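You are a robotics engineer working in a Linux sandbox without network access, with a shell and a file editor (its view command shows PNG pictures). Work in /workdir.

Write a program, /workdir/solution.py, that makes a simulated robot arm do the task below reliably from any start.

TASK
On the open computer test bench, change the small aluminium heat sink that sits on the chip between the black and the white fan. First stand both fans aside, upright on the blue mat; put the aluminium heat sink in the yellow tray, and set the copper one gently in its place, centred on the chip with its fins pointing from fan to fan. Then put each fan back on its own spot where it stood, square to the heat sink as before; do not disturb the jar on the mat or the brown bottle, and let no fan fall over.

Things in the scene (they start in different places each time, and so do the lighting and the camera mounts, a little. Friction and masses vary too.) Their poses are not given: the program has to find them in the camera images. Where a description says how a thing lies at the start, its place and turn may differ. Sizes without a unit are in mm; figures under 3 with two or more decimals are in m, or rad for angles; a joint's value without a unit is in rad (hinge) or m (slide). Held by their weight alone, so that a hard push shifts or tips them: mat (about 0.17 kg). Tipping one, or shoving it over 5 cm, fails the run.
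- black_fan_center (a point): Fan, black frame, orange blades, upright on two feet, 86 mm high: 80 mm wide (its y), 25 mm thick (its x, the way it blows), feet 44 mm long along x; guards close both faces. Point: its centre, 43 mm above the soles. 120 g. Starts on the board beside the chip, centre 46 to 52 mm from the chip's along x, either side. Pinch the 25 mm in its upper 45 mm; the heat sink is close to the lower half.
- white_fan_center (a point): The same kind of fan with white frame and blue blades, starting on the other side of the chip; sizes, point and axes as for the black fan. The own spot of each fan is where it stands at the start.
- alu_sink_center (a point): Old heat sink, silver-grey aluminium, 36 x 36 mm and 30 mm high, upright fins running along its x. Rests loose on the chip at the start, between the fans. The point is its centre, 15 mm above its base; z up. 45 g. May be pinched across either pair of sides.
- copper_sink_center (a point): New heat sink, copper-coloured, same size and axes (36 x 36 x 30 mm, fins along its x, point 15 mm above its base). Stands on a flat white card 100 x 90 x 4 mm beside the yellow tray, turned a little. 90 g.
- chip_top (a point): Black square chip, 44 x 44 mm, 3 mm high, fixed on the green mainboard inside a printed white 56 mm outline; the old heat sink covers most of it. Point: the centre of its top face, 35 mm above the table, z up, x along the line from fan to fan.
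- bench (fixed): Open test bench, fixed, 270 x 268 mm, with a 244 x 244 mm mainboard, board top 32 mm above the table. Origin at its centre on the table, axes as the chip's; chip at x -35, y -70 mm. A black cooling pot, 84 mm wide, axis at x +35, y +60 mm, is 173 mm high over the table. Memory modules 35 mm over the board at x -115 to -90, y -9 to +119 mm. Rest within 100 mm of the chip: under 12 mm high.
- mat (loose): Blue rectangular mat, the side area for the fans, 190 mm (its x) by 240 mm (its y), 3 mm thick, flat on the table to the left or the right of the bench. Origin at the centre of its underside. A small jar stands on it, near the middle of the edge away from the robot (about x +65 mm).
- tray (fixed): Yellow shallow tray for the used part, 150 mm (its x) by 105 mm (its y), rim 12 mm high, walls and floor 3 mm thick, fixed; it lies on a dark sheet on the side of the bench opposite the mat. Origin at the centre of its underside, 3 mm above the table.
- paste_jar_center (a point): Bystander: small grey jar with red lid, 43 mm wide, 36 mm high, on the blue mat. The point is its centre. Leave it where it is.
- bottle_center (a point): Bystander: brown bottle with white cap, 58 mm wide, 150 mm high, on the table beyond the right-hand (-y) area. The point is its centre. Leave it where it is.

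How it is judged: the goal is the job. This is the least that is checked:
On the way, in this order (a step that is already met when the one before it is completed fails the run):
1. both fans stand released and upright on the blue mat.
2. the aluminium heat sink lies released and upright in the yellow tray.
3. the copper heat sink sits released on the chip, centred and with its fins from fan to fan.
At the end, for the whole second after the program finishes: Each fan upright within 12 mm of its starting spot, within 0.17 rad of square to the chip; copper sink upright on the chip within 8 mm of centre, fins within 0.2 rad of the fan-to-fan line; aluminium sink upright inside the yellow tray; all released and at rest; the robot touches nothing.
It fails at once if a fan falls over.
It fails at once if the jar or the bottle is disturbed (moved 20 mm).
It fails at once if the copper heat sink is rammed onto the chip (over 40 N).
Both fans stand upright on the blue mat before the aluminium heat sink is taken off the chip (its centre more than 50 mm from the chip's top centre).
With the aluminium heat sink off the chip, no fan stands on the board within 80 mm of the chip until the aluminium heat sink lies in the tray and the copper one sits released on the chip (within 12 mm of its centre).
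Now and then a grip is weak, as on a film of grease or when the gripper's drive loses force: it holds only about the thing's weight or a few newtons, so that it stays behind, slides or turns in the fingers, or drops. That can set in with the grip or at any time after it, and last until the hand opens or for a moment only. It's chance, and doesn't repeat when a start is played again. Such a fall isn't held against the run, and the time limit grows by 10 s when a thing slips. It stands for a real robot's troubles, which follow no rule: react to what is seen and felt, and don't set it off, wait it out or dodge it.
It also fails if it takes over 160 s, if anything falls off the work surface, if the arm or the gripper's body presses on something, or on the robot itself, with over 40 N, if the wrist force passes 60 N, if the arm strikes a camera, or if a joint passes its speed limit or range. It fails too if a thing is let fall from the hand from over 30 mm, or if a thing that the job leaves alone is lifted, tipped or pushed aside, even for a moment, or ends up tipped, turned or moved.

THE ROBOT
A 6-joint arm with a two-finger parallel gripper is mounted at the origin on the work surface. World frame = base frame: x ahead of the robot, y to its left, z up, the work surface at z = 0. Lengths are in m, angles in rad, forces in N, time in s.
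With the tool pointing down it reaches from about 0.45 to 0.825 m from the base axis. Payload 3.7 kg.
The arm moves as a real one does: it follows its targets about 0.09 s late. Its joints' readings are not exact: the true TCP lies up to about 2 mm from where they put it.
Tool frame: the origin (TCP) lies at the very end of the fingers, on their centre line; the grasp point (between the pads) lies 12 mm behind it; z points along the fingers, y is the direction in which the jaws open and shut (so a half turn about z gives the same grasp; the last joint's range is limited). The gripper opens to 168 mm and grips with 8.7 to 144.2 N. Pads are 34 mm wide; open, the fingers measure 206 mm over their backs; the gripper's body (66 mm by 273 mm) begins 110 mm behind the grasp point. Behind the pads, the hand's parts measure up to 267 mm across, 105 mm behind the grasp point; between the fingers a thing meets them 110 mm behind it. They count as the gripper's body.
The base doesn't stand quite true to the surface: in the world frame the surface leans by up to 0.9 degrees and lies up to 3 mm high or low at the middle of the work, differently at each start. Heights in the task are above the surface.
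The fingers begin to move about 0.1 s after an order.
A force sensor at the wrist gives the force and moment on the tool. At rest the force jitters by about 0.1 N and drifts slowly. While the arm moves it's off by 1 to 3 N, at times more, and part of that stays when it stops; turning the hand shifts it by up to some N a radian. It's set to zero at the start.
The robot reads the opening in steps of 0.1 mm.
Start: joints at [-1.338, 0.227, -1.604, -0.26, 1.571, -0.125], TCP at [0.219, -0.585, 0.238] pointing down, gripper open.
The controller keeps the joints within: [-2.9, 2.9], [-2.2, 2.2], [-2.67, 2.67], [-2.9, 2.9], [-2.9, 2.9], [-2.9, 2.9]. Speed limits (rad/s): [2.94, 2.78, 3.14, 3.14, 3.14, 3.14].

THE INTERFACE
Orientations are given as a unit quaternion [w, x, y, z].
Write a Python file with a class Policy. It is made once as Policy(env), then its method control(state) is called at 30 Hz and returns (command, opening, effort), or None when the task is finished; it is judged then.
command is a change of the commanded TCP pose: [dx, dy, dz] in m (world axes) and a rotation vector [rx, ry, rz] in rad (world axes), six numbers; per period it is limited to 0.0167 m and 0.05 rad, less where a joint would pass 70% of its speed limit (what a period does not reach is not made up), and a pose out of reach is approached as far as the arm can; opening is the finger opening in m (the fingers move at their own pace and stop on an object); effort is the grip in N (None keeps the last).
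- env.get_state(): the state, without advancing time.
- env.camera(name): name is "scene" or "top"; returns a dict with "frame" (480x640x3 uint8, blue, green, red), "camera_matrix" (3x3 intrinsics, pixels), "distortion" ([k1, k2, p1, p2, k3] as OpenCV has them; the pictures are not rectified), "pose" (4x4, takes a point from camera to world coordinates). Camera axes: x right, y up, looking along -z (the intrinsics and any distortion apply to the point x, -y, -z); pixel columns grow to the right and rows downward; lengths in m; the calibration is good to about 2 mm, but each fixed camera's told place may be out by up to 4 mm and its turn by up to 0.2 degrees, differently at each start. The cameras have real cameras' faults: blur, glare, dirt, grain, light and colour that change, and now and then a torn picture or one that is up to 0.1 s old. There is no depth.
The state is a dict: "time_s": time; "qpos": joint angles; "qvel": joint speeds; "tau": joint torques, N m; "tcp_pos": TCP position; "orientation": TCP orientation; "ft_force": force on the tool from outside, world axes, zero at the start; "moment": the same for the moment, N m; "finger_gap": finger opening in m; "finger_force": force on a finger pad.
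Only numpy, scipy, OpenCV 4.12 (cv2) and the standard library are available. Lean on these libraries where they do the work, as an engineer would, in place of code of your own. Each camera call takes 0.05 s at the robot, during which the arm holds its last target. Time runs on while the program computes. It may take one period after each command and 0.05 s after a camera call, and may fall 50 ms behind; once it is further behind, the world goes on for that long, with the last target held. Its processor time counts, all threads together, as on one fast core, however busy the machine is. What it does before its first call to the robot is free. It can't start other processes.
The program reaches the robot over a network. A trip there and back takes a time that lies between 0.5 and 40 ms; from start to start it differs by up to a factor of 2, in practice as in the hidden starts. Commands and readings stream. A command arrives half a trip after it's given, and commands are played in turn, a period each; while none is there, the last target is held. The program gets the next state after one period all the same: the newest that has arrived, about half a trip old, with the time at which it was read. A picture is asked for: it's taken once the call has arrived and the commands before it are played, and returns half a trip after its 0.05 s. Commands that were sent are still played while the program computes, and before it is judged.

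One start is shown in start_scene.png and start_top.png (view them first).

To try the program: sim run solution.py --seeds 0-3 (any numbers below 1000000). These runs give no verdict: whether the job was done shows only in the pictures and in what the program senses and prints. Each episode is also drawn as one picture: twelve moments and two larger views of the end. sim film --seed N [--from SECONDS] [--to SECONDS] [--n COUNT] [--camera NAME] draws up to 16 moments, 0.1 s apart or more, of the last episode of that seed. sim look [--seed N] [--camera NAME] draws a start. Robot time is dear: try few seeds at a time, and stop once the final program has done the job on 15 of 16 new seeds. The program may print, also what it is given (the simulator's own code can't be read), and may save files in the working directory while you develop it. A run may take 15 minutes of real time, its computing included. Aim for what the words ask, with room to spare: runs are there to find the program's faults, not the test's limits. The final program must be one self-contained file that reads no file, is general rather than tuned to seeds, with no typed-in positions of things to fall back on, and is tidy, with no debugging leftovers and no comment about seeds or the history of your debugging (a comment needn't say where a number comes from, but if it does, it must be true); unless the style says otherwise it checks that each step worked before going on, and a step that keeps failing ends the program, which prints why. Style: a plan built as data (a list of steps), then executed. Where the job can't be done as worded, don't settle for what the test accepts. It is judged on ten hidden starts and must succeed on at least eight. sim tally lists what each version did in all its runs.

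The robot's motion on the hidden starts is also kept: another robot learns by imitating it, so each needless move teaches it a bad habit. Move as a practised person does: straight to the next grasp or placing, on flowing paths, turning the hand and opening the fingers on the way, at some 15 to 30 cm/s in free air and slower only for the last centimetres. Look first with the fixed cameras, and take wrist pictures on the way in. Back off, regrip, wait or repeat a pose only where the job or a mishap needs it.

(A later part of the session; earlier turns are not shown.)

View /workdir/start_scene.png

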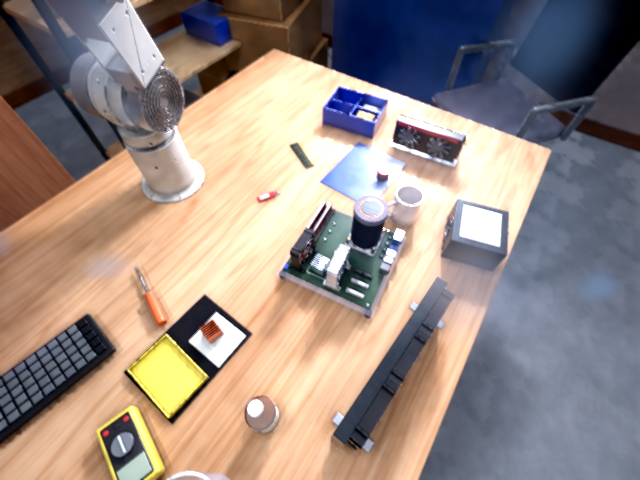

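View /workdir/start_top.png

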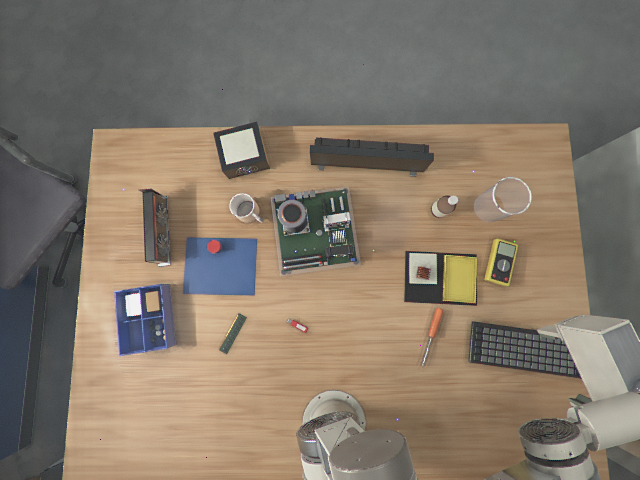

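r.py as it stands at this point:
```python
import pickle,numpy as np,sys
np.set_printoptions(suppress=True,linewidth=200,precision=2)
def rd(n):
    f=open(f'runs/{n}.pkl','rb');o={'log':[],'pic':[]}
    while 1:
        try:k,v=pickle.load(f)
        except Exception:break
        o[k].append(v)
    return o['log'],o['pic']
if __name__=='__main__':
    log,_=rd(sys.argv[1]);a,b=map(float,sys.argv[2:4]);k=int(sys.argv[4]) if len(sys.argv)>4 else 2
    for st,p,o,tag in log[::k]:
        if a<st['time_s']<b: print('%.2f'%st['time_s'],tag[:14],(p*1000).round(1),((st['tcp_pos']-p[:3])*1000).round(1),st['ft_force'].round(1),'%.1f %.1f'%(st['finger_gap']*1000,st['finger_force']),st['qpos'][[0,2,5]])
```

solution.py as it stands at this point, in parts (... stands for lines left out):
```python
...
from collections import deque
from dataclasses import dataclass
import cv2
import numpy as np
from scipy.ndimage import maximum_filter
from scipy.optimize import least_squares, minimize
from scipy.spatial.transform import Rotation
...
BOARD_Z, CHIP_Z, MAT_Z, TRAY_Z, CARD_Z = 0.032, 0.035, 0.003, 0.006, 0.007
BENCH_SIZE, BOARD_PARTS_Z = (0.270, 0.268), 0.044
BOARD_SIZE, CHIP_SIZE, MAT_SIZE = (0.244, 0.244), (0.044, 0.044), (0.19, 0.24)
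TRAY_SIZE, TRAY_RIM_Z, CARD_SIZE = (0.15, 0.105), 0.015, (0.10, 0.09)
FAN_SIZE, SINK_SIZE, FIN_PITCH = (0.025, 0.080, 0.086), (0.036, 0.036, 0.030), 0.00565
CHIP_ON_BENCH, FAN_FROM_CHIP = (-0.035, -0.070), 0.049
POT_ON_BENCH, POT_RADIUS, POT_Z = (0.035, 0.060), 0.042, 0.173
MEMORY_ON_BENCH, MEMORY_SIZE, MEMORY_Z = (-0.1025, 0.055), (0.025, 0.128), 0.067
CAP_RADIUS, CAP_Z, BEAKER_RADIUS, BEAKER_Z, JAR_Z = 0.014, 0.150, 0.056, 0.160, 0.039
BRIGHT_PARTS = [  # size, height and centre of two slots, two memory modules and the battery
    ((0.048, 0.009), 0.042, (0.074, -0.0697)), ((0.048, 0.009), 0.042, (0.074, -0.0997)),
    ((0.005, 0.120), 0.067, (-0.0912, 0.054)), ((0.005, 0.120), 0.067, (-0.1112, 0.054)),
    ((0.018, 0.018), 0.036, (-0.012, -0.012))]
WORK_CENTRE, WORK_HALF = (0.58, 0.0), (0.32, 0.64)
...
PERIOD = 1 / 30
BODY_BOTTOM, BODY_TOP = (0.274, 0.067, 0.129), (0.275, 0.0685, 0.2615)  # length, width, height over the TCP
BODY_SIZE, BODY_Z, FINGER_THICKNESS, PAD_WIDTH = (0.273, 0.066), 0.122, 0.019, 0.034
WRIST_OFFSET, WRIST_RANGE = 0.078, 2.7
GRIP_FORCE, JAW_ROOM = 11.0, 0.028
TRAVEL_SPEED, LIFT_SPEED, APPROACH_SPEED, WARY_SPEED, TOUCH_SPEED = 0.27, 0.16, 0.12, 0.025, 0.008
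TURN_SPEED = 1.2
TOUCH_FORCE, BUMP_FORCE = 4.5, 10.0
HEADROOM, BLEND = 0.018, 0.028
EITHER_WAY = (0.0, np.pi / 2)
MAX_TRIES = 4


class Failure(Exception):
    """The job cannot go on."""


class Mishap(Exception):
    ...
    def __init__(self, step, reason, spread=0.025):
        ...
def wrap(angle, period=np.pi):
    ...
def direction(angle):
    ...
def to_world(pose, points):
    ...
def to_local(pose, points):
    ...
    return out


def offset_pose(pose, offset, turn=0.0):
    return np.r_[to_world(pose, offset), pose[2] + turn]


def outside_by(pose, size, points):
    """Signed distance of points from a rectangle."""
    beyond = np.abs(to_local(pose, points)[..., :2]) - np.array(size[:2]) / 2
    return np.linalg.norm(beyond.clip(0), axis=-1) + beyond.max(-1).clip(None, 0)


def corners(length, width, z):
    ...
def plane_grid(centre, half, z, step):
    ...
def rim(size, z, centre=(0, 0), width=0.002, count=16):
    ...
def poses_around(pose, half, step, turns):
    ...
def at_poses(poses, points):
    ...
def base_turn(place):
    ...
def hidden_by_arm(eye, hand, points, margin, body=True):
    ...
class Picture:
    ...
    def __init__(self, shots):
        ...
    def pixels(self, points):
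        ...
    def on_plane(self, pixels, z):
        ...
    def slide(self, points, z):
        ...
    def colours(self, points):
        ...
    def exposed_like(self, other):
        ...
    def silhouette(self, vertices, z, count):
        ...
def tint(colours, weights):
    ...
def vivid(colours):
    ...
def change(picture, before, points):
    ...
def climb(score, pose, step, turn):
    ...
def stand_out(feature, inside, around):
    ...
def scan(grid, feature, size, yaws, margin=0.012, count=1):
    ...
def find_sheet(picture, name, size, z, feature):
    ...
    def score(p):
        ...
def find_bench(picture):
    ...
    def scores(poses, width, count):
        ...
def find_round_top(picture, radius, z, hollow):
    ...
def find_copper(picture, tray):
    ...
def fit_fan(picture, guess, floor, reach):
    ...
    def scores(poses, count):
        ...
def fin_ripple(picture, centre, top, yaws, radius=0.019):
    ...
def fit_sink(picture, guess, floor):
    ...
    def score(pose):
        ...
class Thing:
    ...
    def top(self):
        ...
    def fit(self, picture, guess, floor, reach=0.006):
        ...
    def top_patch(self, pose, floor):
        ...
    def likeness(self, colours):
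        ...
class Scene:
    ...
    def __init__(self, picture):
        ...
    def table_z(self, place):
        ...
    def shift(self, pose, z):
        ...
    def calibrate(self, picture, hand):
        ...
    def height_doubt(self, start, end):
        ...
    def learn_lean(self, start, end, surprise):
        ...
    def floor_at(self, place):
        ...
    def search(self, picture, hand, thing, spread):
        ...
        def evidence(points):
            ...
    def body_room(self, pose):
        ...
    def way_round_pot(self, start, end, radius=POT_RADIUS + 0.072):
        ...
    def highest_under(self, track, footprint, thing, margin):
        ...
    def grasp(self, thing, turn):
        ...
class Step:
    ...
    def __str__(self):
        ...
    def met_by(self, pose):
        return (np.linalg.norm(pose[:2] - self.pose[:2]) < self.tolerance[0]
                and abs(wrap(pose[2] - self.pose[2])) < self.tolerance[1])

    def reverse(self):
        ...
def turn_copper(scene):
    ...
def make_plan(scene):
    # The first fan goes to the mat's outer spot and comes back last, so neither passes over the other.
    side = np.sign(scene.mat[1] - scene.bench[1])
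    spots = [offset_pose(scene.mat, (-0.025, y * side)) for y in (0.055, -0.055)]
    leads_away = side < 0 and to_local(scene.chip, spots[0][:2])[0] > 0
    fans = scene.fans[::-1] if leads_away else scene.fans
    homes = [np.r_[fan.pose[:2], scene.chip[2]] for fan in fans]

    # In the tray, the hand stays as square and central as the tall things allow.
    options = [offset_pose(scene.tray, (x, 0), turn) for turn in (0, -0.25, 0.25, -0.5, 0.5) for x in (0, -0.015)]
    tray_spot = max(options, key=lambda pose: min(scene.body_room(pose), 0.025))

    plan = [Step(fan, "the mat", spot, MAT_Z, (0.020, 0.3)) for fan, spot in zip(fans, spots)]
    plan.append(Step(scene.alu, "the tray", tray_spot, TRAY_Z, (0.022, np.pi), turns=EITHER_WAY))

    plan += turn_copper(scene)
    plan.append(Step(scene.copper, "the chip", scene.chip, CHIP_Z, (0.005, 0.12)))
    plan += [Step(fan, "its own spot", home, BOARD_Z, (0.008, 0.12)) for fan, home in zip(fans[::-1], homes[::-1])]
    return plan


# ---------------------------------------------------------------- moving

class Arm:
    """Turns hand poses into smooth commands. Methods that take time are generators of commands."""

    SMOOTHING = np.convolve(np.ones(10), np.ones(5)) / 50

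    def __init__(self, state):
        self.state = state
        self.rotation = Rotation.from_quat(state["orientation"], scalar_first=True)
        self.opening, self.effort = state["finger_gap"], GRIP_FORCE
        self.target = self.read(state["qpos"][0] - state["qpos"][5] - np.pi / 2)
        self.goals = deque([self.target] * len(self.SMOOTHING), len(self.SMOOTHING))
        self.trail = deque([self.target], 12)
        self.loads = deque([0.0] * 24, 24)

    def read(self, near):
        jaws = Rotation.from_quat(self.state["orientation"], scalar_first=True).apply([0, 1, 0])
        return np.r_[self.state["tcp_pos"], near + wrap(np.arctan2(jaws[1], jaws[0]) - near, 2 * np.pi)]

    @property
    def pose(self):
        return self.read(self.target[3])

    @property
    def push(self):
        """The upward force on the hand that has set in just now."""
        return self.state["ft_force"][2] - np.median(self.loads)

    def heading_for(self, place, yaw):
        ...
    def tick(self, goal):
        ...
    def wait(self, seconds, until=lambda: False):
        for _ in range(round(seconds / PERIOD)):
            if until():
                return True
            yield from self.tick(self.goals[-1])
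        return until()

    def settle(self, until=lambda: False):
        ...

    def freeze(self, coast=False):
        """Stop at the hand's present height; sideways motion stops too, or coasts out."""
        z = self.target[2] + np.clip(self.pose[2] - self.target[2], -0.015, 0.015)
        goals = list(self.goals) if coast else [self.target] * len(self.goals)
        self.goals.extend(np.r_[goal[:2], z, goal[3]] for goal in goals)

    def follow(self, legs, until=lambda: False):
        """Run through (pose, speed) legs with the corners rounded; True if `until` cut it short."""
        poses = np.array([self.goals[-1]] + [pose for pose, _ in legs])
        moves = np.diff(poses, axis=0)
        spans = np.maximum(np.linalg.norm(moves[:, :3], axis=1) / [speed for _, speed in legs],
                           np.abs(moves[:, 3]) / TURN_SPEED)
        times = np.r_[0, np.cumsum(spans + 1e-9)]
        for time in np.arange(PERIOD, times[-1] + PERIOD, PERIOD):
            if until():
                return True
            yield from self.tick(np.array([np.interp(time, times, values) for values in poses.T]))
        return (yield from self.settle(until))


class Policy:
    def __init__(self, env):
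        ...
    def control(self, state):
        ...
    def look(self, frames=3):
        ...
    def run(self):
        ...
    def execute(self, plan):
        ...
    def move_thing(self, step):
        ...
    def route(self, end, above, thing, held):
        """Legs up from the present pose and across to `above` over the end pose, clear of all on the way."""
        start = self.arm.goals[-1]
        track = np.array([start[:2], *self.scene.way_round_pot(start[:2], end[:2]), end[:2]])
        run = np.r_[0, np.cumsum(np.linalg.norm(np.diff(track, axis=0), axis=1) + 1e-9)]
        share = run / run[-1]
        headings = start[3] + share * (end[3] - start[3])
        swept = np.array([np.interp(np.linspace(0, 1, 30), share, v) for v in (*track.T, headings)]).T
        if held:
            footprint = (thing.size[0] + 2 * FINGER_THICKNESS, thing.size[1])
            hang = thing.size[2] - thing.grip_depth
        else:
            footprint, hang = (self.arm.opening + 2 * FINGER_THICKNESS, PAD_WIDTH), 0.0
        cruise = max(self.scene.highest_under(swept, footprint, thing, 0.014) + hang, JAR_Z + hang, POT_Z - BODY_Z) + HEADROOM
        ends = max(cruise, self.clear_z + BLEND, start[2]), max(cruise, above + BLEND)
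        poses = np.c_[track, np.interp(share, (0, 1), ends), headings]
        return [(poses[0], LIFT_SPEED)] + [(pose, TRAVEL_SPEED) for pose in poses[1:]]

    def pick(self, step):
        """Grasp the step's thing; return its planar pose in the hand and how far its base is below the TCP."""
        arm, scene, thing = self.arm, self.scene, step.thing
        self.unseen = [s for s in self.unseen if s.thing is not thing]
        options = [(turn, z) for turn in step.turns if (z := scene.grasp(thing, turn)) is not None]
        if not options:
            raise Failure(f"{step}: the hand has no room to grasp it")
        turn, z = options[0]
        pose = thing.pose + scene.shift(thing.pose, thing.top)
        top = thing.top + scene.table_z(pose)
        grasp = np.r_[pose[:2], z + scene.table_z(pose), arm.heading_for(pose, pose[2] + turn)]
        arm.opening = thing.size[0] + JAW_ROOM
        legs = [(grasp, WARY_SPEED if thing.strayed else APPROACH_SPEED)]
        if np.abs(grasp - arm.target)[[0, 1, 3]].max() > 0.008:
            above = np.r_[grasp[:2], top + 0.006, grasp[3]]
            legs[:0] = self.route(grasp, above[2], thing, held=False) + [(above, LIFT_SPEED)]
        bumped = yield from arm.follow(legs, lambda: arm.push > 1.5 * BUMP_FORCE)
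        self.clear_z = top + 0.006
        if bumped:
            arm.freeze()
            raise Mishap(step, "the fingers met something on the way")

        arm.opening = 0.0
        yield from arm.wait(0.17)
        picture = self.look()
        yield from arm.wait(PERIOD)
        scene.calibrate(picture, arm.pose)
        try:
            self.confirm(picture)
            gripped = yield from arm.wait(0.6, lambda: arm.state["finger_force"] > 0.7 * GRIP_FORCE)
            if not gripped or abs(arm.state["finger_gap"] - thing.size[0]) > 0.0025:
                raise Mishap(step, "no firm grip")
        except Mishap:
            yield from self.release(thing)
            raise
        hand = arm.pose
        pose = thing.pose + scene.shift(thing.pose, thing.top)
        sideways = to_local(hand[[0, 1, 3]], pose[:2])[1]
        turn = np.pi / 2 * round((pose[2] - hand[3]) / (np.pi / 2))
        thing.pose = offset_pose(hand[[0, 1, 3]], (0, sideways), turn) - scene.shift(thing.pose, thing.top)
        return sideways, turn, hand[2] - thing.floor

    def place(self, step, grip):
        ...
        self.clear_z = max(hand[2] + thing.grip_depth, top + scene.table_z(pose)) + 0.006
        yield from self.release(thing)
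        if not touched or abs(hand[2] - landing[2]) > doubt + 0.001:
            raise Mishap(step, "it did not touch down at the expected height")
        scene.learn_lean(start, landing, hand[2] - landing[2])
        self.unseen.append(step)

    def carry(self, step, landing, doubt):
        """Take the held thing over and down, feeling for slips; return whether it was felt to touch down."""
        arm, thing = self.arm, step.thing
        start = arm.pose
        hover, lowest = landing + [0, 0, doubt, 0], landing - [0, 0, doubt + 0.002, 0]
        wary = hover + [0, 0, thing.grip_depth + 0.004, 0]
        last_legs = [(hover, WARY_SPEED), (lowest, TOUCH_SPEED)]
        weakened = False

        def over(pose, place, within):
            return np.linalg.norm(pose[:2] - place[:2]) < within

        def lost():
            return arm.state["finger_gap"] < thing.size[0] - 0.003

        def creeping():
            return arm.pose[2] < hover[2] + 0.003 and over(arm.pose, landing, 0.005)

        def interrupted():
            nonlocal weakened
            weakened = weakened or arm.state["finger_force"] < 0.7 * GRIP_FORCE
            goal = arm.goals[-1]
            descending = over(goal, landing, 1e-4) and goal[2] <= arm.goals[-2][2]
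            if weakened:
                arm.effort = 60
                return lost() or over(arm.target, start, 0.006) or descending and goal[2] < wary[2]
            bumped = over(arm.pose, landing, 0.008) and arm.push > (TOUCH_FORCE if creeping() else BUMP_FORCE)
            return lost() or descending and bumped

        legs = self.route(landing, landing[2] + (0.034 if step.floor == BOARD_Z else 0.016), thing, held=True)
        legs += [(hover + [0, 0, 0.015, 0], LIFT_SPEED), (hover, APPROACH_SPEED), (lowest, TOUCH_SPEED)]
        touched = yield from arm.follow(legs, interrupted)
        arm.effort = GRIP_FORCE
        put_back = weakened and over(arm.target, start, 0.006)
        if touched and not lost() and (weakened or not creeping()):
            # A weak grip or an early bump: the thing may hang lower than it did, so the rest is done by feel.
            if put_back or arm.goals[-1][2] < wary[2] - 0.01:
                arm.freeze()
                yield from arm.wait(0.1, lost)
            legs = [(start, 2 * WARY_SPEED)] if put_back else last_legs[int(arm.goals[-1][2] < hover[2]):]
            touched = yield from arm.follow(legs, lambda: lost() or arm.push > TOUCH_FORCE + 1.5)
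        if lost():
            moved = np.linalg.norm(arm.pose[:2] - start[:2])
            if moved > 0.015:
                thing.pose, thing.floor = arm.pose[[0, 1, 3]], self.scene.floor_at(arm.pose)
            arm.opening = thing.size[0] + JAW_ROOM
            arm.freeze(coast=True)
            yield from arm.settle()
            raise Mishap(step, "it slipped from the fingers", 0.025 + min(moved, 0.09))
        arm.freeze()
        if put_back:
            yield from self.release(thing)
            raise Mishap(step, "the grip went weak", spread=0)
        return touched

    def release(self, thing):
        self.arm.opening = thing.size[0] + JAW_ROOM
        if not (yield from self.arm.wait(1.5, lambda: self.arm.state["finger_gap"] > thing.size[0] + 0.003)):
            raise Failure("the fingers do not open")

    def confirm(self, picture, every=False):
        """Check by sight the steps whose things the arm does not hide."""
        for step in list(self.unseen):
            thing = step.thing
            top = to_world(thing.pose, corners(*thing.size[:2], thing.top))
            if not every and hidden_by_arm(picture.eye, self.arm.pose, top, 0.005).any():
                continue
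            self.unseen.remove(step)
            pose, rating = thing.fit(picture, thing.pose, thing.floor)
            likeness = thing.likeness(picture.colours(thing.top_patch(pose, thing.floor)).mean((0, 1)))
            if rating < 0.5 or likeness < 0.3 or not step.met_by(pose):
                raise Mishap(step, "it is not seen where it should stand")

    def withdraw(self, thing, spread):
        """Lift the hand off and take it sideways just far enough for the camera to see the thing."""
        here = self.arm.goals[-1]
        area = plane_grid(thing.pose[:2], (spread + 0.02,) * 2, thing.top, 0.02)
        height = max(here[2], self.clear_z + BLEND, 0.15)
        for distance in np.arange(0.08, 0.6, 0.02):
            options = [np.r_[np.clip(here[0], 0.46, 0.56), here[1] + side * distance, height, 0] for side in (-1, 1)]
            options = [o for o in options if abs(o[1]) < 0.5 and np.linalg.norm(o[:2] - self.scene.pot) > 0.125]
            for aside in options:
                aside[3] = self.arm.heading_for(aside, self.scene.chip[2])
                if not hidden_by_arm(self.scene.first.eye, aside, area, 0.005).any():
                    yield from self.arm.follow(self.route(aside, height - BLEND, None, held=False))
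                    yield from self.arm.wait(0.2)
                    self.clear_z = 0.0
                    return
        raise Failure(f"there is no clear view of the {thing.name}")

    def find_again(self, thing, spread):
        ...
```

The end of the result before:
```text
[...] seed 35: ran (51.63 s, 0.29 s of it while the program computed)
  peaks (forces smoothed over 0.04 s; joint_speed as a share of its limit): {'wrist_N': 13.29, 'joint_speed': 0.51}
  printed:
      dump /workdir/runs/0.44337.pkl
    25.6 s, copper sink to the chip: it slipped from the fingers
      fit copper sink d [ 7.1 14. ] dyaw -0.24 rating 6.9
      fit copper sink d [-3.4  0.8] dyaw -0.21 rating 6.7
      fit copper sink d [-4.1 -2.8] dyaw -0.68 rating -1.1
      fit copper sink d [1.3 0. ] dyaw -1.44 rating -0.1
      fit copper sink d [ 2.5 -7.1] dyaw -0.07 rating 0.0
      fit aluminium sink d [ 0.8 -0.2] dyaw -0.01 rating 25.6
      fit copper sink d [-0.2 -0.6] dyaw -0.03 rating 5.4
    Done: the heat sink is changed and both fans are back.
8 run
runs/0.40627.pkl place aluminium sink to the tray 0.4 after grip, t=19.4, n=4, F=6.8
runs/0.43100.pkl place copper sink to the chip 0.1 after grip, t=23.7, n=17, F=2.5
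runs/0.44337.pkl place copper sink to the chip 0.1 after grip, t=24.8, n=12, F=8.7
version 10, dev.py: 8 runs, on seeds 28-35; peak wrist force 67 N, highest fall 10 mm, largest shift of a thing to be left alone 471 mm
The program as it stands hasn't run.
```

```bash
cd /workdir; python3 r.py 0.40627 18.9 21 1 | cut -c1-115; python3 r.py 0.44337 24.6 25.7 1| cut -c1-115;  python3 r.py 0.43100 23.5 25.7 2| cut -c1-115
```

```text
19.02 place aluminiu [  469.5   -41.5    46.1 -3092.4] [ 0.7 -0.5  1.4] [-0.1 -0.1  0.4] 36.1 11.0 [-0.25 -2.4   1.
19.05 place aluminiu [  469.5   -41.5    46.4 -3092.4] [ 0.7 -0.5  1. ] [-0.3 -0.3  1.1] 36.1 11.0 [-0.25 -2.4   1.
19.08 place aluminiu [  469.5   -41.5    47.  -3092.4] [ 0.7 -0.5  0.4] [-0.7 -0.2  2.7] 36.1 11.0 [-0.25 -2.4   1.
19.12 place aluminiu [  469.5   -41.5    48.1 -3092.4] [ 0.7 -0.5 -0.7] [-1.2 -0.   4.5] 36.1 11.0 [-0.25 -2.4   1.
19.15 place aluminiu [  469.5   -41.5    49.7 -3092.4] [ 0.7 -0.5 -2.3] [-1.  -0.2  4.5] 36.1 11.0 [-0.25 -2.4   1.
19.18 place aluminiu [  469.5   -41.5    51.8 -3092.4] [ 0.6 -0.5 -4.4] [ 0.7 -0.8  4.6] 36.1 11.0 [-0.25 -2.4   1.
19.22 place aluminiu [  469.5   -41.5    54.5 -3092.4] [ 0.3 -0.4 -7.1] [ 1.1 -1.1  6.2] 36.1 11.0 [-0.25 -2.4   1.
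19.25 place aluminiu [  469.5   -41.5    57.7 -3092.4] [ -0.5  -0.2 -10.2] [ 0.8 -1.2  0. ] 36.1 11.0 [-0.25 -2.4  
19.28 place aluminiu [  469.5   -41.5    61.4 -3092.4] [ -1.6  -0.  -13.6] [-0.1 -1.2 -2.7] 36.1 10.9 [-0.25 -2.4  
19.32 place aluminiu [  469.5   -41.5    65.7 -3092.4] [ -2.4   0.2 -16.8] [ 0.1 -0.6 -2.9] 36.1 10.9 [-0.25 -2.4  
19.35 place aluminiu [  469.5   -41.7    70.3 -3092.4] [ -2.8   0.5 -19.3] [ 0.3 -0.3 -2.7] 36.1 10.9 [-0.25 -2.39 
19.38 place aluminiu [  469.5   -42.3    74.9 -3092.5] [ -2.8   1.1 -21. ] [ 0.5 -0.9 -2.8] 36.1 10.9 [-0.25 -2.39 
19.42 place aluminiu [  469.5   -43.4    79.4 -3092.5] [ -2.6   2.2 -21.9] [ 0.3 -1.  -2.1] 36.1 10.9 [-0.25 -2.39 
19.45 place aluminiu [  469.5   -45.3    83.5 -3092.7] [ -2.4   3.9 -21.7] [-1.   0.2 -2.1] 36.0 8.6 [-0.25 -2.39  
19.48 place aluminiu [  469.5   -45.3    68.5 -3092.7] [-2.1  3.9 -2. ] [ 0.3  0.6 -0.7] 36.0 7.0 [-0.25 -2.38  1.2
19.52 place aluminiu [  469.5   -45.3    68.5 -3092.7] [-1.7  3.6  3.1] [-0.2  1.6  0. ] 36.0 6.6 [-0.25 -2.38  1.2
19.55 place aluminiu [  469.5   -45.3    68.5 -3092.7] [-1.   2.8  8.3] [-3.2  1.8 -0.9] 36.0 6.6 [-0.26 -2.37  1.2
19.58 place aluminiu [  469.5   -45.3    82.  -3092.7] [2.4 1.  0. ] [-1.1  0.1  8.6] 36.0 6.5 [-0.26 -2.37  1.26]
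19.62 place aluminiu [  469.5   -45.3    82.  -3092.7] [ 6.3 -0.8  2. ] [ 4.1 -2.8 10.5] 36.0 6.5 [-0.26 -2.37  1.2
19.65 place aluminiu [  469.5   -45.3    82.  -3092.7] [ 6.6 -1.5 -0.7] [ 5.3 -2.2  5.8] 36.0 6.5 [-0.26 -2.37  1.2
19.68 place aluminiu [  469.5   -45.3    82.  -3092.7] [ 2.3 -0.7 -5.7] [ 1.8 -0.7 -5.2] 36.0 6.5 [-0.26 -2.37  1.2
19.72 place aluminiu [  469.5   -45.3    82.  -3092.7] [-2.7  0.5 -8.5] [ -3.7   1.1 -11.1] 36.0 6.5 [-0.26 -2.37  
19.75 place aluminiu [  469.5   -45.3    82.  -3092.7] [-4.1  0.9 -7.1] [-2.8  0.7 -6.1] 37.7 0.0 [-0.26 -2.37  1.2
19.78 pick aluminium [  469.5   -45.3    81.9 -3092.7] [-2.4  0.4 -3.3] [ 0.5 -0.8 -0.7] 41.3 0.0 [-0.26 -2.37  1.2
19.82 pick aluminium [  469.5   -45.2    81.7 -3092.7] [-0.1 -0.2  0.6] [1.9 0.7 1.1] 45.7 0.0 [-0.26 -2.37  1.26]
19.85 pick aluminium [  469.5   -45.2    81.2 -3092.7] [ 1.4 -0.7  3.4] [0.9 0.3 2.6] 50.5 0.0 [-0.26 -2.36  1.26]
19.88 pick aluminium [  469.5   -45.1    80.4 -3092.7] [ 2.  -0.9  5.2] [ 1.  -0.8  2.3] 55.4 0.0 [-0.26 -2.36  1.2
19.92 pick aluminium [  469.6   -45.     79.2 -3092.7] [ 2.  -1.   6.3] [-0.5 -0.4 -0.3] 59.6 0.0 [-0.26 -2.36  1.2
19.95 pick aluminium [  469.6   -44.8    77.6 -3092.7] [ 1.7 -1.1  7.3] [-0.1  0.2  0.8] 61.9 0.0 [-0.26 -2.36  1.2
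19.98 pick aluminium [  469.6   -44.6    75.6 -3092.7] [ 1.4 -1.3  8.4] [ 0.  -0.2 -0.1] 62.9 0.0 [-0.26 -2.36  1.2
20.02 pick aluminium [  469.7   -44.4    73.2 -3092.7] [ 1.3 -1.5  9.9] [ 0.1 -0.1 -0.2] 63.5 0.0 [-0.26 -2.36  1.2
20.05 pick aluminium [  469.7   -44.1    70.5 -3092.7] [ 1.3 -1.8 11.4] [0.6 0.5 0.1] 63.8 0.0 [-0.26 -2.37  1.26]
20.08 pick aluminium [  469.8   -43.7    67.4 -3092.6] [ 1.2 -2.1 13. ] [ 0.7 -0.4  0.7] 63.8 0.0 [-0.26 -2.37  1.2
20.12 pick aluminium [  469.8   -43.4    64.1 -3092.6] [ 1.2 -2.4 14.3] [-0.  -0.9  1.2] 63.9 0.0 [-0.26 -2.37  1.2
20.15 pick aluminium [  469.9   -43.1    60.8 -3092.6] [ 1.  -2.5 15.2] [ 1.  -1.5  0.1] 63.9 0.0 [-0.26 -2.37  1.2
20.18 pick aluminium [  469.9   -42.7    57.7 -3092.6] [ 0.9 -2.6 15.5] [ 0.4 -0.9  1.2] 63.9 0.0 [-0.26 -2.37  1.2
20.22 pick aluminium [  470.    -42.5    54.9 -3092.6] [ 0.8 -2.6 15.2] [-0.5 -1.6  0.7] 63.9 0.0 [-0.26 -2.38  1.2
20.25 pick aluminium [  470.    -42.2    52.5 -3092.6] [ 0.6 -2.4 14.2] [-0.6 -0.2  1. ] 63.9 0.0 [-0.26 -2.38  1.2
20.28 pick aluminium [  470.    -42.     50.5 -3092.6] [ 0.3 -2.2 12.6] [-1.5  0.6  2.4] 63.9 0.7 [-0.26 -2.38  1.2
20.32 pick aluminium [  470.    -42.     60.2 -3092.6] [ 0.6 -2.2 -0.1] [-36.5   6.5  94.8] 65.7 50.0 [-0.26 -2.39 
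24.68 place copper s [  406.8  -280.7    16.1 -4692.4] [ 0.7 -0.8  1.8] [-1.  2.  3.] 36.0 11.0 [-0.76 -2.33  2.36]
24.71 place copper s [  406.8  -280.7    16.4 -4692.4] [ 0.7 -0.8  1.5] [-1.6  2.3  5.5] 36.0 11.0 [-0.76 -2.33  2.
24.74 place copper s [  406.8  -280.7    17.  -4692.4] [ 0.7 -0.8  0.8] [-1.9  2.9  7.6] 36.0 11.0 [-0.76 -2.33  2.
24.77 place copper s [  406.8  -280.7    18.1 -4692.4] [ 0.6 -0.8 -0.4] [-1.2  0.9 -0.7] 36.0 9.8 [-0.76 -2.33  2.3
24.81 place copper s [  406.8  -280.7    19.7 -4692.4] [ 0.6 -0.8 -2. ] [-0.5  0.8  0.6] 36.0 9.0 [-0.76 -2.33  2.3
24.84 place copper s [  406.8  -280.7    21.8 -4692.4] [ 0.5 -0.7 -4.2] [-0.   0.1  1.2] 36.0 8.8 [-0.76 -2.33  2.3
24.88 place copper s [  406.8  -280.7    24.5 -4692.4] [ 0.1 -0.4 -7. ] [-0.1  0.4  0.3] 36.0 8.7 [-0.76 -2.33  2.3
24.91 place copper s [  406.8  -280.7    27.7 -4692.4] [ -0.5   0.1 -10.1] [-0.8  0.7 -1.6] 36.0 8.7 [-0.76 -2.33  
24.94 place copper s [  406.8  -280.7    31.4 -4692.4] [ -1.1   0.7 -13.3] [-0.7  0.4 -2.2] 36.0 8.7 [-0.76 -2.33  
24.98 place copper s [  406.8  -280.7    35.7 -4692.4] [ -1.6   1.2 -16.4] [-1.   0.7 -2.3] 36.0 8.7 [-0.76 -2.33  
25.01 place copper s [  406.9  -280.7    40.3 -4692. ] [ -2.    1.5 -19. ] [-0.5  1.8 -3. ] 36.0 8.7 [-0.76 -2.33  
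25.04 place copper s [  406.9  -280.5    45.2 -4690.4] [ -2.2   1.4 -20.9] [ 0.2  1.1 -3.7] 36.0 8.7 [-0.76 -2.33  
25.07 place copper s [  407.1  -280.2    50.  -4686.8] [ -2.3   1.  -22. ] [-0.   0.6 -3. ] 36.0 8.7 [-0.76 -2.33  
25.11 place copper s [  407.4  -279.5    54.5 -4680.4] [ -2.4   0.2 -22.3] [ 0.2  1.1 -2.3] 36.0 8.7 [-0.76 -2.33  
25.14 place copper s [  407.9  -278.5    58.6 -4670.5] [ -2.8  -1.1 -21.7] [ 0.5  0.5 -1.9] 35.8 8.7 [-0.76 -2.33  
25.18 place copper s [  408.6  -277.     62.2 -4656.5] [ -3.2  -2.8 -20.2] [-0.3 -0.6 -0.5] 35.4 8.5 [-0.76 -2.32  
25.21 place copper s [  409.5  -275.2    47.4 -4639.3] [-3.7 -4.7  0. ] [0.2 0.4 0.6] 31.3 0.1 [-0.76 -2.32  2.36]
25.24 place copper s [  410.5  -273.2    47.4 -4619.7] [-4.1 -6.9  5.4] [ 0.3 -0.7 -0. ] 21.0 0.0 [-0.76 -2.32  2.3
25.27 place copper s [  411.5  -271.     47.4 -4598.6] [-4.3 -8.9 10.6] [-1.8  1.9 -1.2] 11.2 0.0 [-0.76 -2.32  2.3
25.31 place copper s [  412.6  -268.7    47.4 -4576.6] [ -2.4 -12.3  15.4] [-2.5  0.6  7.4] 5.5 0.0 [-0.76 -2.31  2
25.34 place copper s [  413.7  -266.4    47.4 -4555. ] [  0.1 -15.6  16.8] [ 1.1 -1.9 11.1] 2.8 0.0 [-0.75 -2.32  2
25.38 place copper s [  414.7  -264.3    47.4 -4534.6] [  0.2 -15.9  13.7] [ 0.5 -1.4  5.3] 4.5 0.0 [-0.75 -2.32  2
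25.41 place copper s [  415.6  -262.4    47.4 -4516.2] [ -1.7 -13.9   8.4] [0.2 0.6 1.1] 8.0 0.0 [-0.75 -2.32  2.29
25.44 place copper s [  416.4  -260.8    47.4 -4500.6] [ -3.6 -11.1   3.6] [-1.5  0.7 -3.1] 12.3 0.0 [-0.74 -2.32  
25.48 place copper s [  417.   -259.5    47.4 -4488.6] [-4.6 -8.6  0.5] [-2.8  2.9 -3. ] 17.1 0.0 [-0.74 -2.33  2.2
25.51 place copper s [  417.4  -258.7    47.4 -4480.6] [-4.6 -6.6 -0.8] [-1.6  3.1 -2.3] 22.2 0.0 [-0.73 -2.33  2.2
25.54 place copper s [  417.7  -258.2    47.4 -4475.8] [-3.7 -5.  -0.8] [-1.6  1.6 -1.2] 27.3 0.0 [-0.73 -2.33  2.2
25.57 place copper s [  417.8  -257.9    47.4 -4473.4] [-2.6 -3.7 -0.4] [-0.2  1.1 -1.1] 32.3 0.0 [-0.72 -2.33  2.2
25.61 place copper s [  417.8  -257.8    47.4 -4472.6] [-1.5 -2.5  0.2] [ 0.3  0.6 -0.4] 37.6 0.0 [-0.72 -2.33  2.2
25.64 place copper s [  417.8  -257.8    47.5 -4472.6] [-0.6 -1.6  0.6] [-0.4  1.5 -0.5] 42.8 0.0 [-0.72 -2.33  2.2
25.68 place copper s [  417.8  -257.8    47.8 -4472.6] [ 0.  -1.1  0.7] [-0.1  0.8  0.4] 48.0 0.0 [-0.71 -2.33  2.2
23.67 place copper s [  421.2   299.6    17.1 -1632.4] [ 0.8 -0.3  1.5] [-0.1 -0.5  2.8] 38.1 10.6 [ 0.47 -2.26  0.
23.73 place copper s [  421.2   299.6    18.5 -1632.4] [ 0.7 -0.3  0. ] [0.6 0.7 0.5] 36.0 6.3 [ 0.47 -2.26  0.53]
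23.80 place copper s [  421.2   299.6    18.5 -1632.4] [ 0.6 -0.3 -0.1] [1.2 0.5 0.6] 36.0 2.6 [ 0.47 -2.26  0.53]
23.87 place copper s [  421.3   299.6    18.5 -1632.4] [-0.1 -0.6 -0.2] [ 0.5  0.4 -0.6] 36.0 2.5 [ 0.47 -2.26  0.5
23.93 place copper s [  421.4   299.5    18.5 -1632.5] [-0.2 -0.6  0.4] [ 0.6 -0.1  0.2] 36.0 2.5 [ 0.47 -2.26  0.5
24.00 place copper s [  421.5   299.5    18.6 -1632.6] [-0.2 -0.4  0.8] [ 0.7 -0.1  0.1] 36.0 2.5 [ 0.47 -2.26  0.5
24.07 place copper s [  421.7   299.4    18.6 -1632.6] [-0.4 -0.4  0.8] [0.8 0.4 0. ] 36.0 2.5 [ 0.47 -2.26  0.53]
24.13 place copper s [  421.8   299.4    18.6 -1632.7] [-0.6 -0.4  0.7] [0.9 0.4 0. ] 36.0 2.5 [ 0.47 -2.26  0.53]
24.20 place copper s [  421.9   299.3    18.6 -1632.8] [-0.8 -0.4  0.6] [1.1 0.5 0.4] 36.0 2.5 [ 0.47 -2.26  0.53]
24.27 place copper s [  422.    299.3    18.6 -1632.8] [-0.9 -0.4  0.5] [ 0.6  0.5 -0.2] 36.0 2.5 [ 0.47 -2.26  0.5
24.33 place copper s [  422.    299.3    19.2 -1632.8] [-0.7 -0.3  0.1] [ 0.6  0.1 -0.4] 36.0 2.5 [ 0.47 -2.26  0.5
24.40 place copper s [  422.    299.3    19.2 -1632.8] [-0.6 -0.2  0.2] [ 0.6  0.3 -0. ] 36.0 2.5 [ 0.47 -2.26  0.5
24.47 place copper s [  422.    299.3    19.2 -1632.8] [-0.6 -0.3  0.3] [ 0.6  0.5 -0.3] 37.1 0.0 [ 0.47 -2.26  0.5
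24.53 pick copper si [  421.9   299.3    19.1 -1632.8] [-0.3 -0.3  0.7] [ 0.7 -0.1 -0.3] 44.5 0.0 [ 0.47 -2.26  0.5
24.60 pick copper si [  421.8   299.3    18.7 -1632.8] [-0.  -0.3  1.2] [0.4 0.2 0.3] 54.1 0.0 [ 0.47 -2.26  0.53]
24.67 pick copper si [  421.6   299.3    18.2 -1632.8] [ 0.2 -0.4  1.7] [0.6 0.4 0.2] 61.5 0.0 [ 0.47 -2.26  0.53]
24.73 pick copper si [  421.5   299.3    17.7 -1632.8] [ 0.4 -0.4  2.3] [ 0.3  0.  -0.1] 63.4 0.0 [ 0.47 -2.26  0.5
24.80 pick copper si [  421.3   299.3    17.2 -1632.8] [ 1.  -0.2  2.9] [0.6 0.2 0.2] 63.8 0.0 [ 0.47 -2.26  0.53]
24.87 pick copper si [  421.2   299.4    16.9 -1632.8] [ 1.4 -0.1  2.9] [1.  0.  0.3] 63.9 0.0 [ 0.47 -2.26  0.53]
24.93 pick copper si [  421.1   299.4    16.7 -1632.8] [ 1.2 -0.2  2.4] [ 1.2 -0.2  0.2] 63.9 0.0 [ 0.47 -2.26  0.5
25.00 pick copper si [  421.1   299.4    16.7 -1632.8] [ 0.8 -0.4  1.5] [ 0.8 -0.1 -0.5] 63.9 0.0 [ 0.47 -2.26  0.5
25.07 pick copper si [  421.1   299.4    16.7 -1632.8] [ 0.4 -0.6  1. ] [ 0.7 -0.1 -0.4] 63.9 0.0 [ 0.47 -2.26  0.5
25.13 pick copper si [  421.1   299.4    16.7 -1632.8] [ 0.3 -0.7  0.8] [0.4 0.  0. ] 62.9 0.0 [ 0.47 -2.26  0.53]
25.48 place copper s [  421.1   299.4    17.1 -1632.8] [ 0.3 -0.6  0.4] [ 1.1 -0.2  0.4] 36.0 11.0 [ 0.47 -2.26  0.
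25.54 place copper s [  421.1   299.4    18.8 -1632.8] [ 0.2 -0.6 -1.3] [ 1.  -0.2  0.7] 36.0 11.0 [ 0.47 -2.26  0.
25.61 place copper s [  421.1   299.4    22.6 -1632.8] [ 0.2 -0.6 -4.9] [ 0.9  0.4 -0.9] 36.0 11.0 [ 0.47 -2.26  0.
25.68 place copper s [  421.1   299.4    28.4 -1632.8] [ -0.5  -0.9 -10.4] [ 0.7  0.2 -2.3] 36.0 11.0 [ 0.47 -2.26
```

```bash
cd /workdir; python3 - <<'E'
s=open('solution.py').read()
def R(a,b):
    global s
    assert s.count(a)==1,(a,s.count(a)); s=s.replace(a,b)
def B(a,b,new):
    global s
    i=s.index(a);j=s.index(b,i);s=s[:i]+new+s[j:]
B('    def carry(','    def release(','''    def carry(self, step, landing, doubt):
        """Take the held thing over and down, feeling for slips; return whether it was felt to touch down."""
        arm, thing = self.arm, step.thing
        start = arm.pose
        hover, lowest = raised(landing, doubt), raised(landing, -doubt - 0.002)
        wary_z = hover[2] + thing.grip_depth + 0.004
        weakened = False

        def creeping():
            return arm.pose[2] < hover[2] + 0.003 and over(arm.pose, landing, 0.005)

        def interrupted():
            nonlocal weakened
            weakened = weakened or not arm.grips_firmly
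            descending = over(arm.goal, landing, 1e-4) and arm.goal[2] <= arm.goals[-2][2]
            if arm.has_lost(thing):
                return True
            if weakened and not creeping():
                arm.effort = 60
                return over(arm.target, start, 0.010) or descending and arm.goal[2] < wary_z
            return descending and over(arm.pose, landing, 0.008) and arm.push > (TOUCH_FORCE if creeping() else BUMP_FORCE)

        legs = self.route(landing, landing[2] + (0.034 if step.floor == BOARD_Z else 0.016), thing, held=True)
        legs += [(raised(hover, 0.015), LIFT_SPEED), (hover, APPROACH_SPEED), (lowest, TOUCH_SPEED)]
        touched = yield from arm.follow(legs, interrupted)
        put_back = weakened and over(arm.target, start, 0.010) and not creeping()
        if put_back:
            arm.turn_back(np.r_[start[:2], min(arm.target[2], start[2] + thing.grip_depth), start[3]])
            yield from self.lower_by_feel(thing, raised(start, 0.002), start)
        elif touched and not creeping() and not arm.has_lost(thing):
            if weakened:
                arm.turn_back(np.r_[landing[:2], min(arm.target[2], wary_z), landing[3]])
            else:
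                arm.freeze()
            touched = yield from self.lower_by_feel(thing, hover, lowest)
        arm.effort = GRIP_FORCE

        if arm.has_lost(thing):
            moved = np.linalg.norm(arm.pose[:2] - start[:2])
            if moved > 0.015:
                thing.pose, thing.floor = arm.pose[[0, 1, 3]], self.scene.floor_at(arm.pose)
            arm.opening = thing.size[0] + JAW_ROOM
            if arm.target[2] < arm.pose[2]:
                arm.freeze(coast=True)
            yield from arm.settle()
            raise Mishap(step, "it slipped from the fingers", 0.025 + min(moved, 0.09))
        arm.freeze()
        if put_back:
            thing.strayed = True
            yield from self.release(thing)
            raise Mishap(step, "the grip went weak", spread=0)
        return touched

    def lower_by_feel(self, thing, hover, lowest):
        """Lower a thing that may hang lower than it did; return whether it was felt to touch down."""
        arm = self.arm

        def stopped():
            return arm.has_lost(thing) or arm.push > TOUCH_FORCE
        yield from arm.wait(0.3, lambda: arm.has_lost(thing))
        for _ in range(MAX_TRIES):
            legs = [(hover, WARY_SPEED)] * bool(arm.goal[2] > hover[2]) + [(lowest, TOUCH_SPEED)]
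            if arm.has_lost(thing) or not (yield from arm.follow(legs, stopped)):
                return False
            arm.freeze()
            yield from arm.wait(0.15)
            if arm.pose[2] < hover[2] or arm.push > TOUCH_FORCE / 2:   # a jolt does not last
                break
        return True

''')
R('def outside_by(','''def raised(hand, height):
    return hand + [0, 0, height, 0]


def over(pose, place, within):
    return np.linalg.norm(pose[:2] - place[:2]) < within


def outside_by(''')
R('''    @property
    def push(self):''','''    @property
    def goal(self):
        return self.goals[-1]

    @property
    def grips_firmly(self):
        return self.state["finger_force"] > 0.88 * GRIP_FORCE

    def has_lost(self, thing):
        return self.state["finger_gap"] < thing.size[0] - 0.003

    @property
    def push(self):''')
s=s.replace('self.tick(self.goals[-1])','self.tick(self.goal)').replace('[self.goals[-1]] + [pose','[self.goal] + [pose').replace('self.arm.goals[-1]','self.arm.goal')
R('''    def follow(''','''    def turn_back(self, goal):
        """Drop the rest of a move and swing smoothly to a goal close by."""
        self.goals[-1] = goal

    def follow(''')
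R('lambda: arm.state["finger_force"] > 0.7 * GRIP_FORCE)','lambda: arm.grips_firmly)')
R('''        return (np.linalg.norm(pose[:2] - self.pose[:2]) < self.tolerance[0]
                and abs(wrap(pose[2] - self.pose[2])) < self.tolerance[1])''','''        return over(pose, self.pose, self.tolerance[0]) and abs(wrap(pose[2] - self.pose[2])) < self.tolerance[1]''')
R('MAX_TRIES = 4','MAX_TRIES = 5')
open('solution.py','w').write(s)
E
cat > fake.py <<'E'

_D=Policy
class Policy(_D):
    """Pretend the finger force has fallen, at a random moment of each carry, until the hand opens."""
    def __init__(s,env):
        super().__init__(env); s.at=None; s.used={}; s.rng=np.random.default_rng()
    def place(s,step,grip):
        k=str(step); s.used[k]=s.used.get(k,0)+1
        if s.used[k]<=2 and ('sink' in k or s.rng.random()<.3):
            d=np.linalg.norm(step.pose[:2]-step.thing.pose[:2])/.27
            s.at=s.arm.state['time_s']+(s.rng.uniform(.15,.55) if s.used[k]==1 else d+s.rng.uniform(.5,1.3)); print('  FAKE',k,round(s.at,2))
        return (yield from super().place(step,grip))
    def control(s,st):
        if s.at and st['time_s']>s.at: st=dict(st,finger_force=min(st['finger_force'],5))
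        c=super().control(st)
        if s.at and c and c[1]>0: s.at=None
        return c and (c[0],c[1],GRIP_FORCE)
E
rm runs/*; cat solution.py hook.py fake.py > dev.py; sim run dev.py --seeds 31,32 | grep -v 'drawn\|fan d'; sim tally | tail -2
```

```text
seed 31: ran (56.27 s, 0.19 s of it while the program computed)
  peaks (forces smoothed over 0.04 s; joint_speed as a share of its limit): {'wrist_N': 13.48, 'joint_speed': 0.26}
  printed:
      dump /workdir/runs/0.40627.pkl
      touch 2.3 cam [-6.7 -2.3 -0.1] 7
      touch -1.5 cam [-6.1 -2.4  0.4] 12
      FAKE aluminium sink to the tray 19.18
    20.5 s, aluminium sink to the tray: the grip went weak
      FAKE aluminium sink to the tray 23.62
      touch -0.1 cam [-5.2 -2.5  0.1] 22
      FAKE copper sink to the chip 28.16
    29.6 s, copper sink to the chip: the grip went weak
      FAKE copper sink to the chip 32.4
      touch 0.2 cam [-5.7 -2.5  0.8] 45
      fit aluminium sink d [1.8 1.1] dyaw -0.01 rating 37.1
      fit copper sink d [-0.  -2.1] dyaw -0.03 rating 20.9
      FAKE far fan to its own spot 37.75
    40.3 s, far fan to its own spot: the grip went weak
      FAKE far fan to its own spot 43.93
      touch 0.5 cam [-5.3 -2.6  0.1] 61
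      touch -0.7 cam [-5.3 -2.6  0.3] 70
    Done: the heat sink is changed and both fans are back.
seed 32: ran (59.71 s, 0.2 s of it while the program computed)
  peaks (forces smoothed over 0.04 s; joint_speed as a share of its limit): {'wrist_N': 13.54, 'joint_speed': 0.42}
  printed:
      dump /workdir/runs/0.43100.pkl
      FAKE near fan to the mat 4.81
    7.4 s, near fan to the mat: the grip went weak
      FAKE near fan to the mat 10.39
      touch 0.6 cam [-0.7 -5.7  0.2] 12
      touch -0.7 cam [-0.7 -5.8  0.3] 16
      FAKE aluminium sink to the tray 23.3
    25.3 s, aluminium sink to the tray: the grip went weak
      FAKE aluminium sink to the tray 29.24
      touch 0.4 cam [-0.4 -6.6  0.2] 26
      FAKE copper sink to the chip 34.33
    36.2 s, copper sink to the chip: the grip went weak
      FAKE copper sink to the chip 39.88
      touch 0.0 cam [-0.5 -6.7 -0.2] 33
      fit aluminium sink d [-2.3  1.6] dyaw -0.02 rating 13.6
      fit copper sink d [-1.4 -2.5] dyaw -0.11 rating 16.6
      FAKE far fan to its own spot 43.62
    46.2 s, far fan to its own spot: the grip went weak
      touch 0.2 cam [-0.5 -6.6 -0.8] 47
      touch -0.5 cam [-0.6 -6.6 -0.9] 56
    Done: the heat sink is changed and both fans are back.
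2 run
version 11, dev.py: 2 runs, on seeds 31-32; peak wrist force 14 N, highest fall 0 mm, largest shift of a thing to be left alone 3 mm
The program as it stands hasn't run.
```

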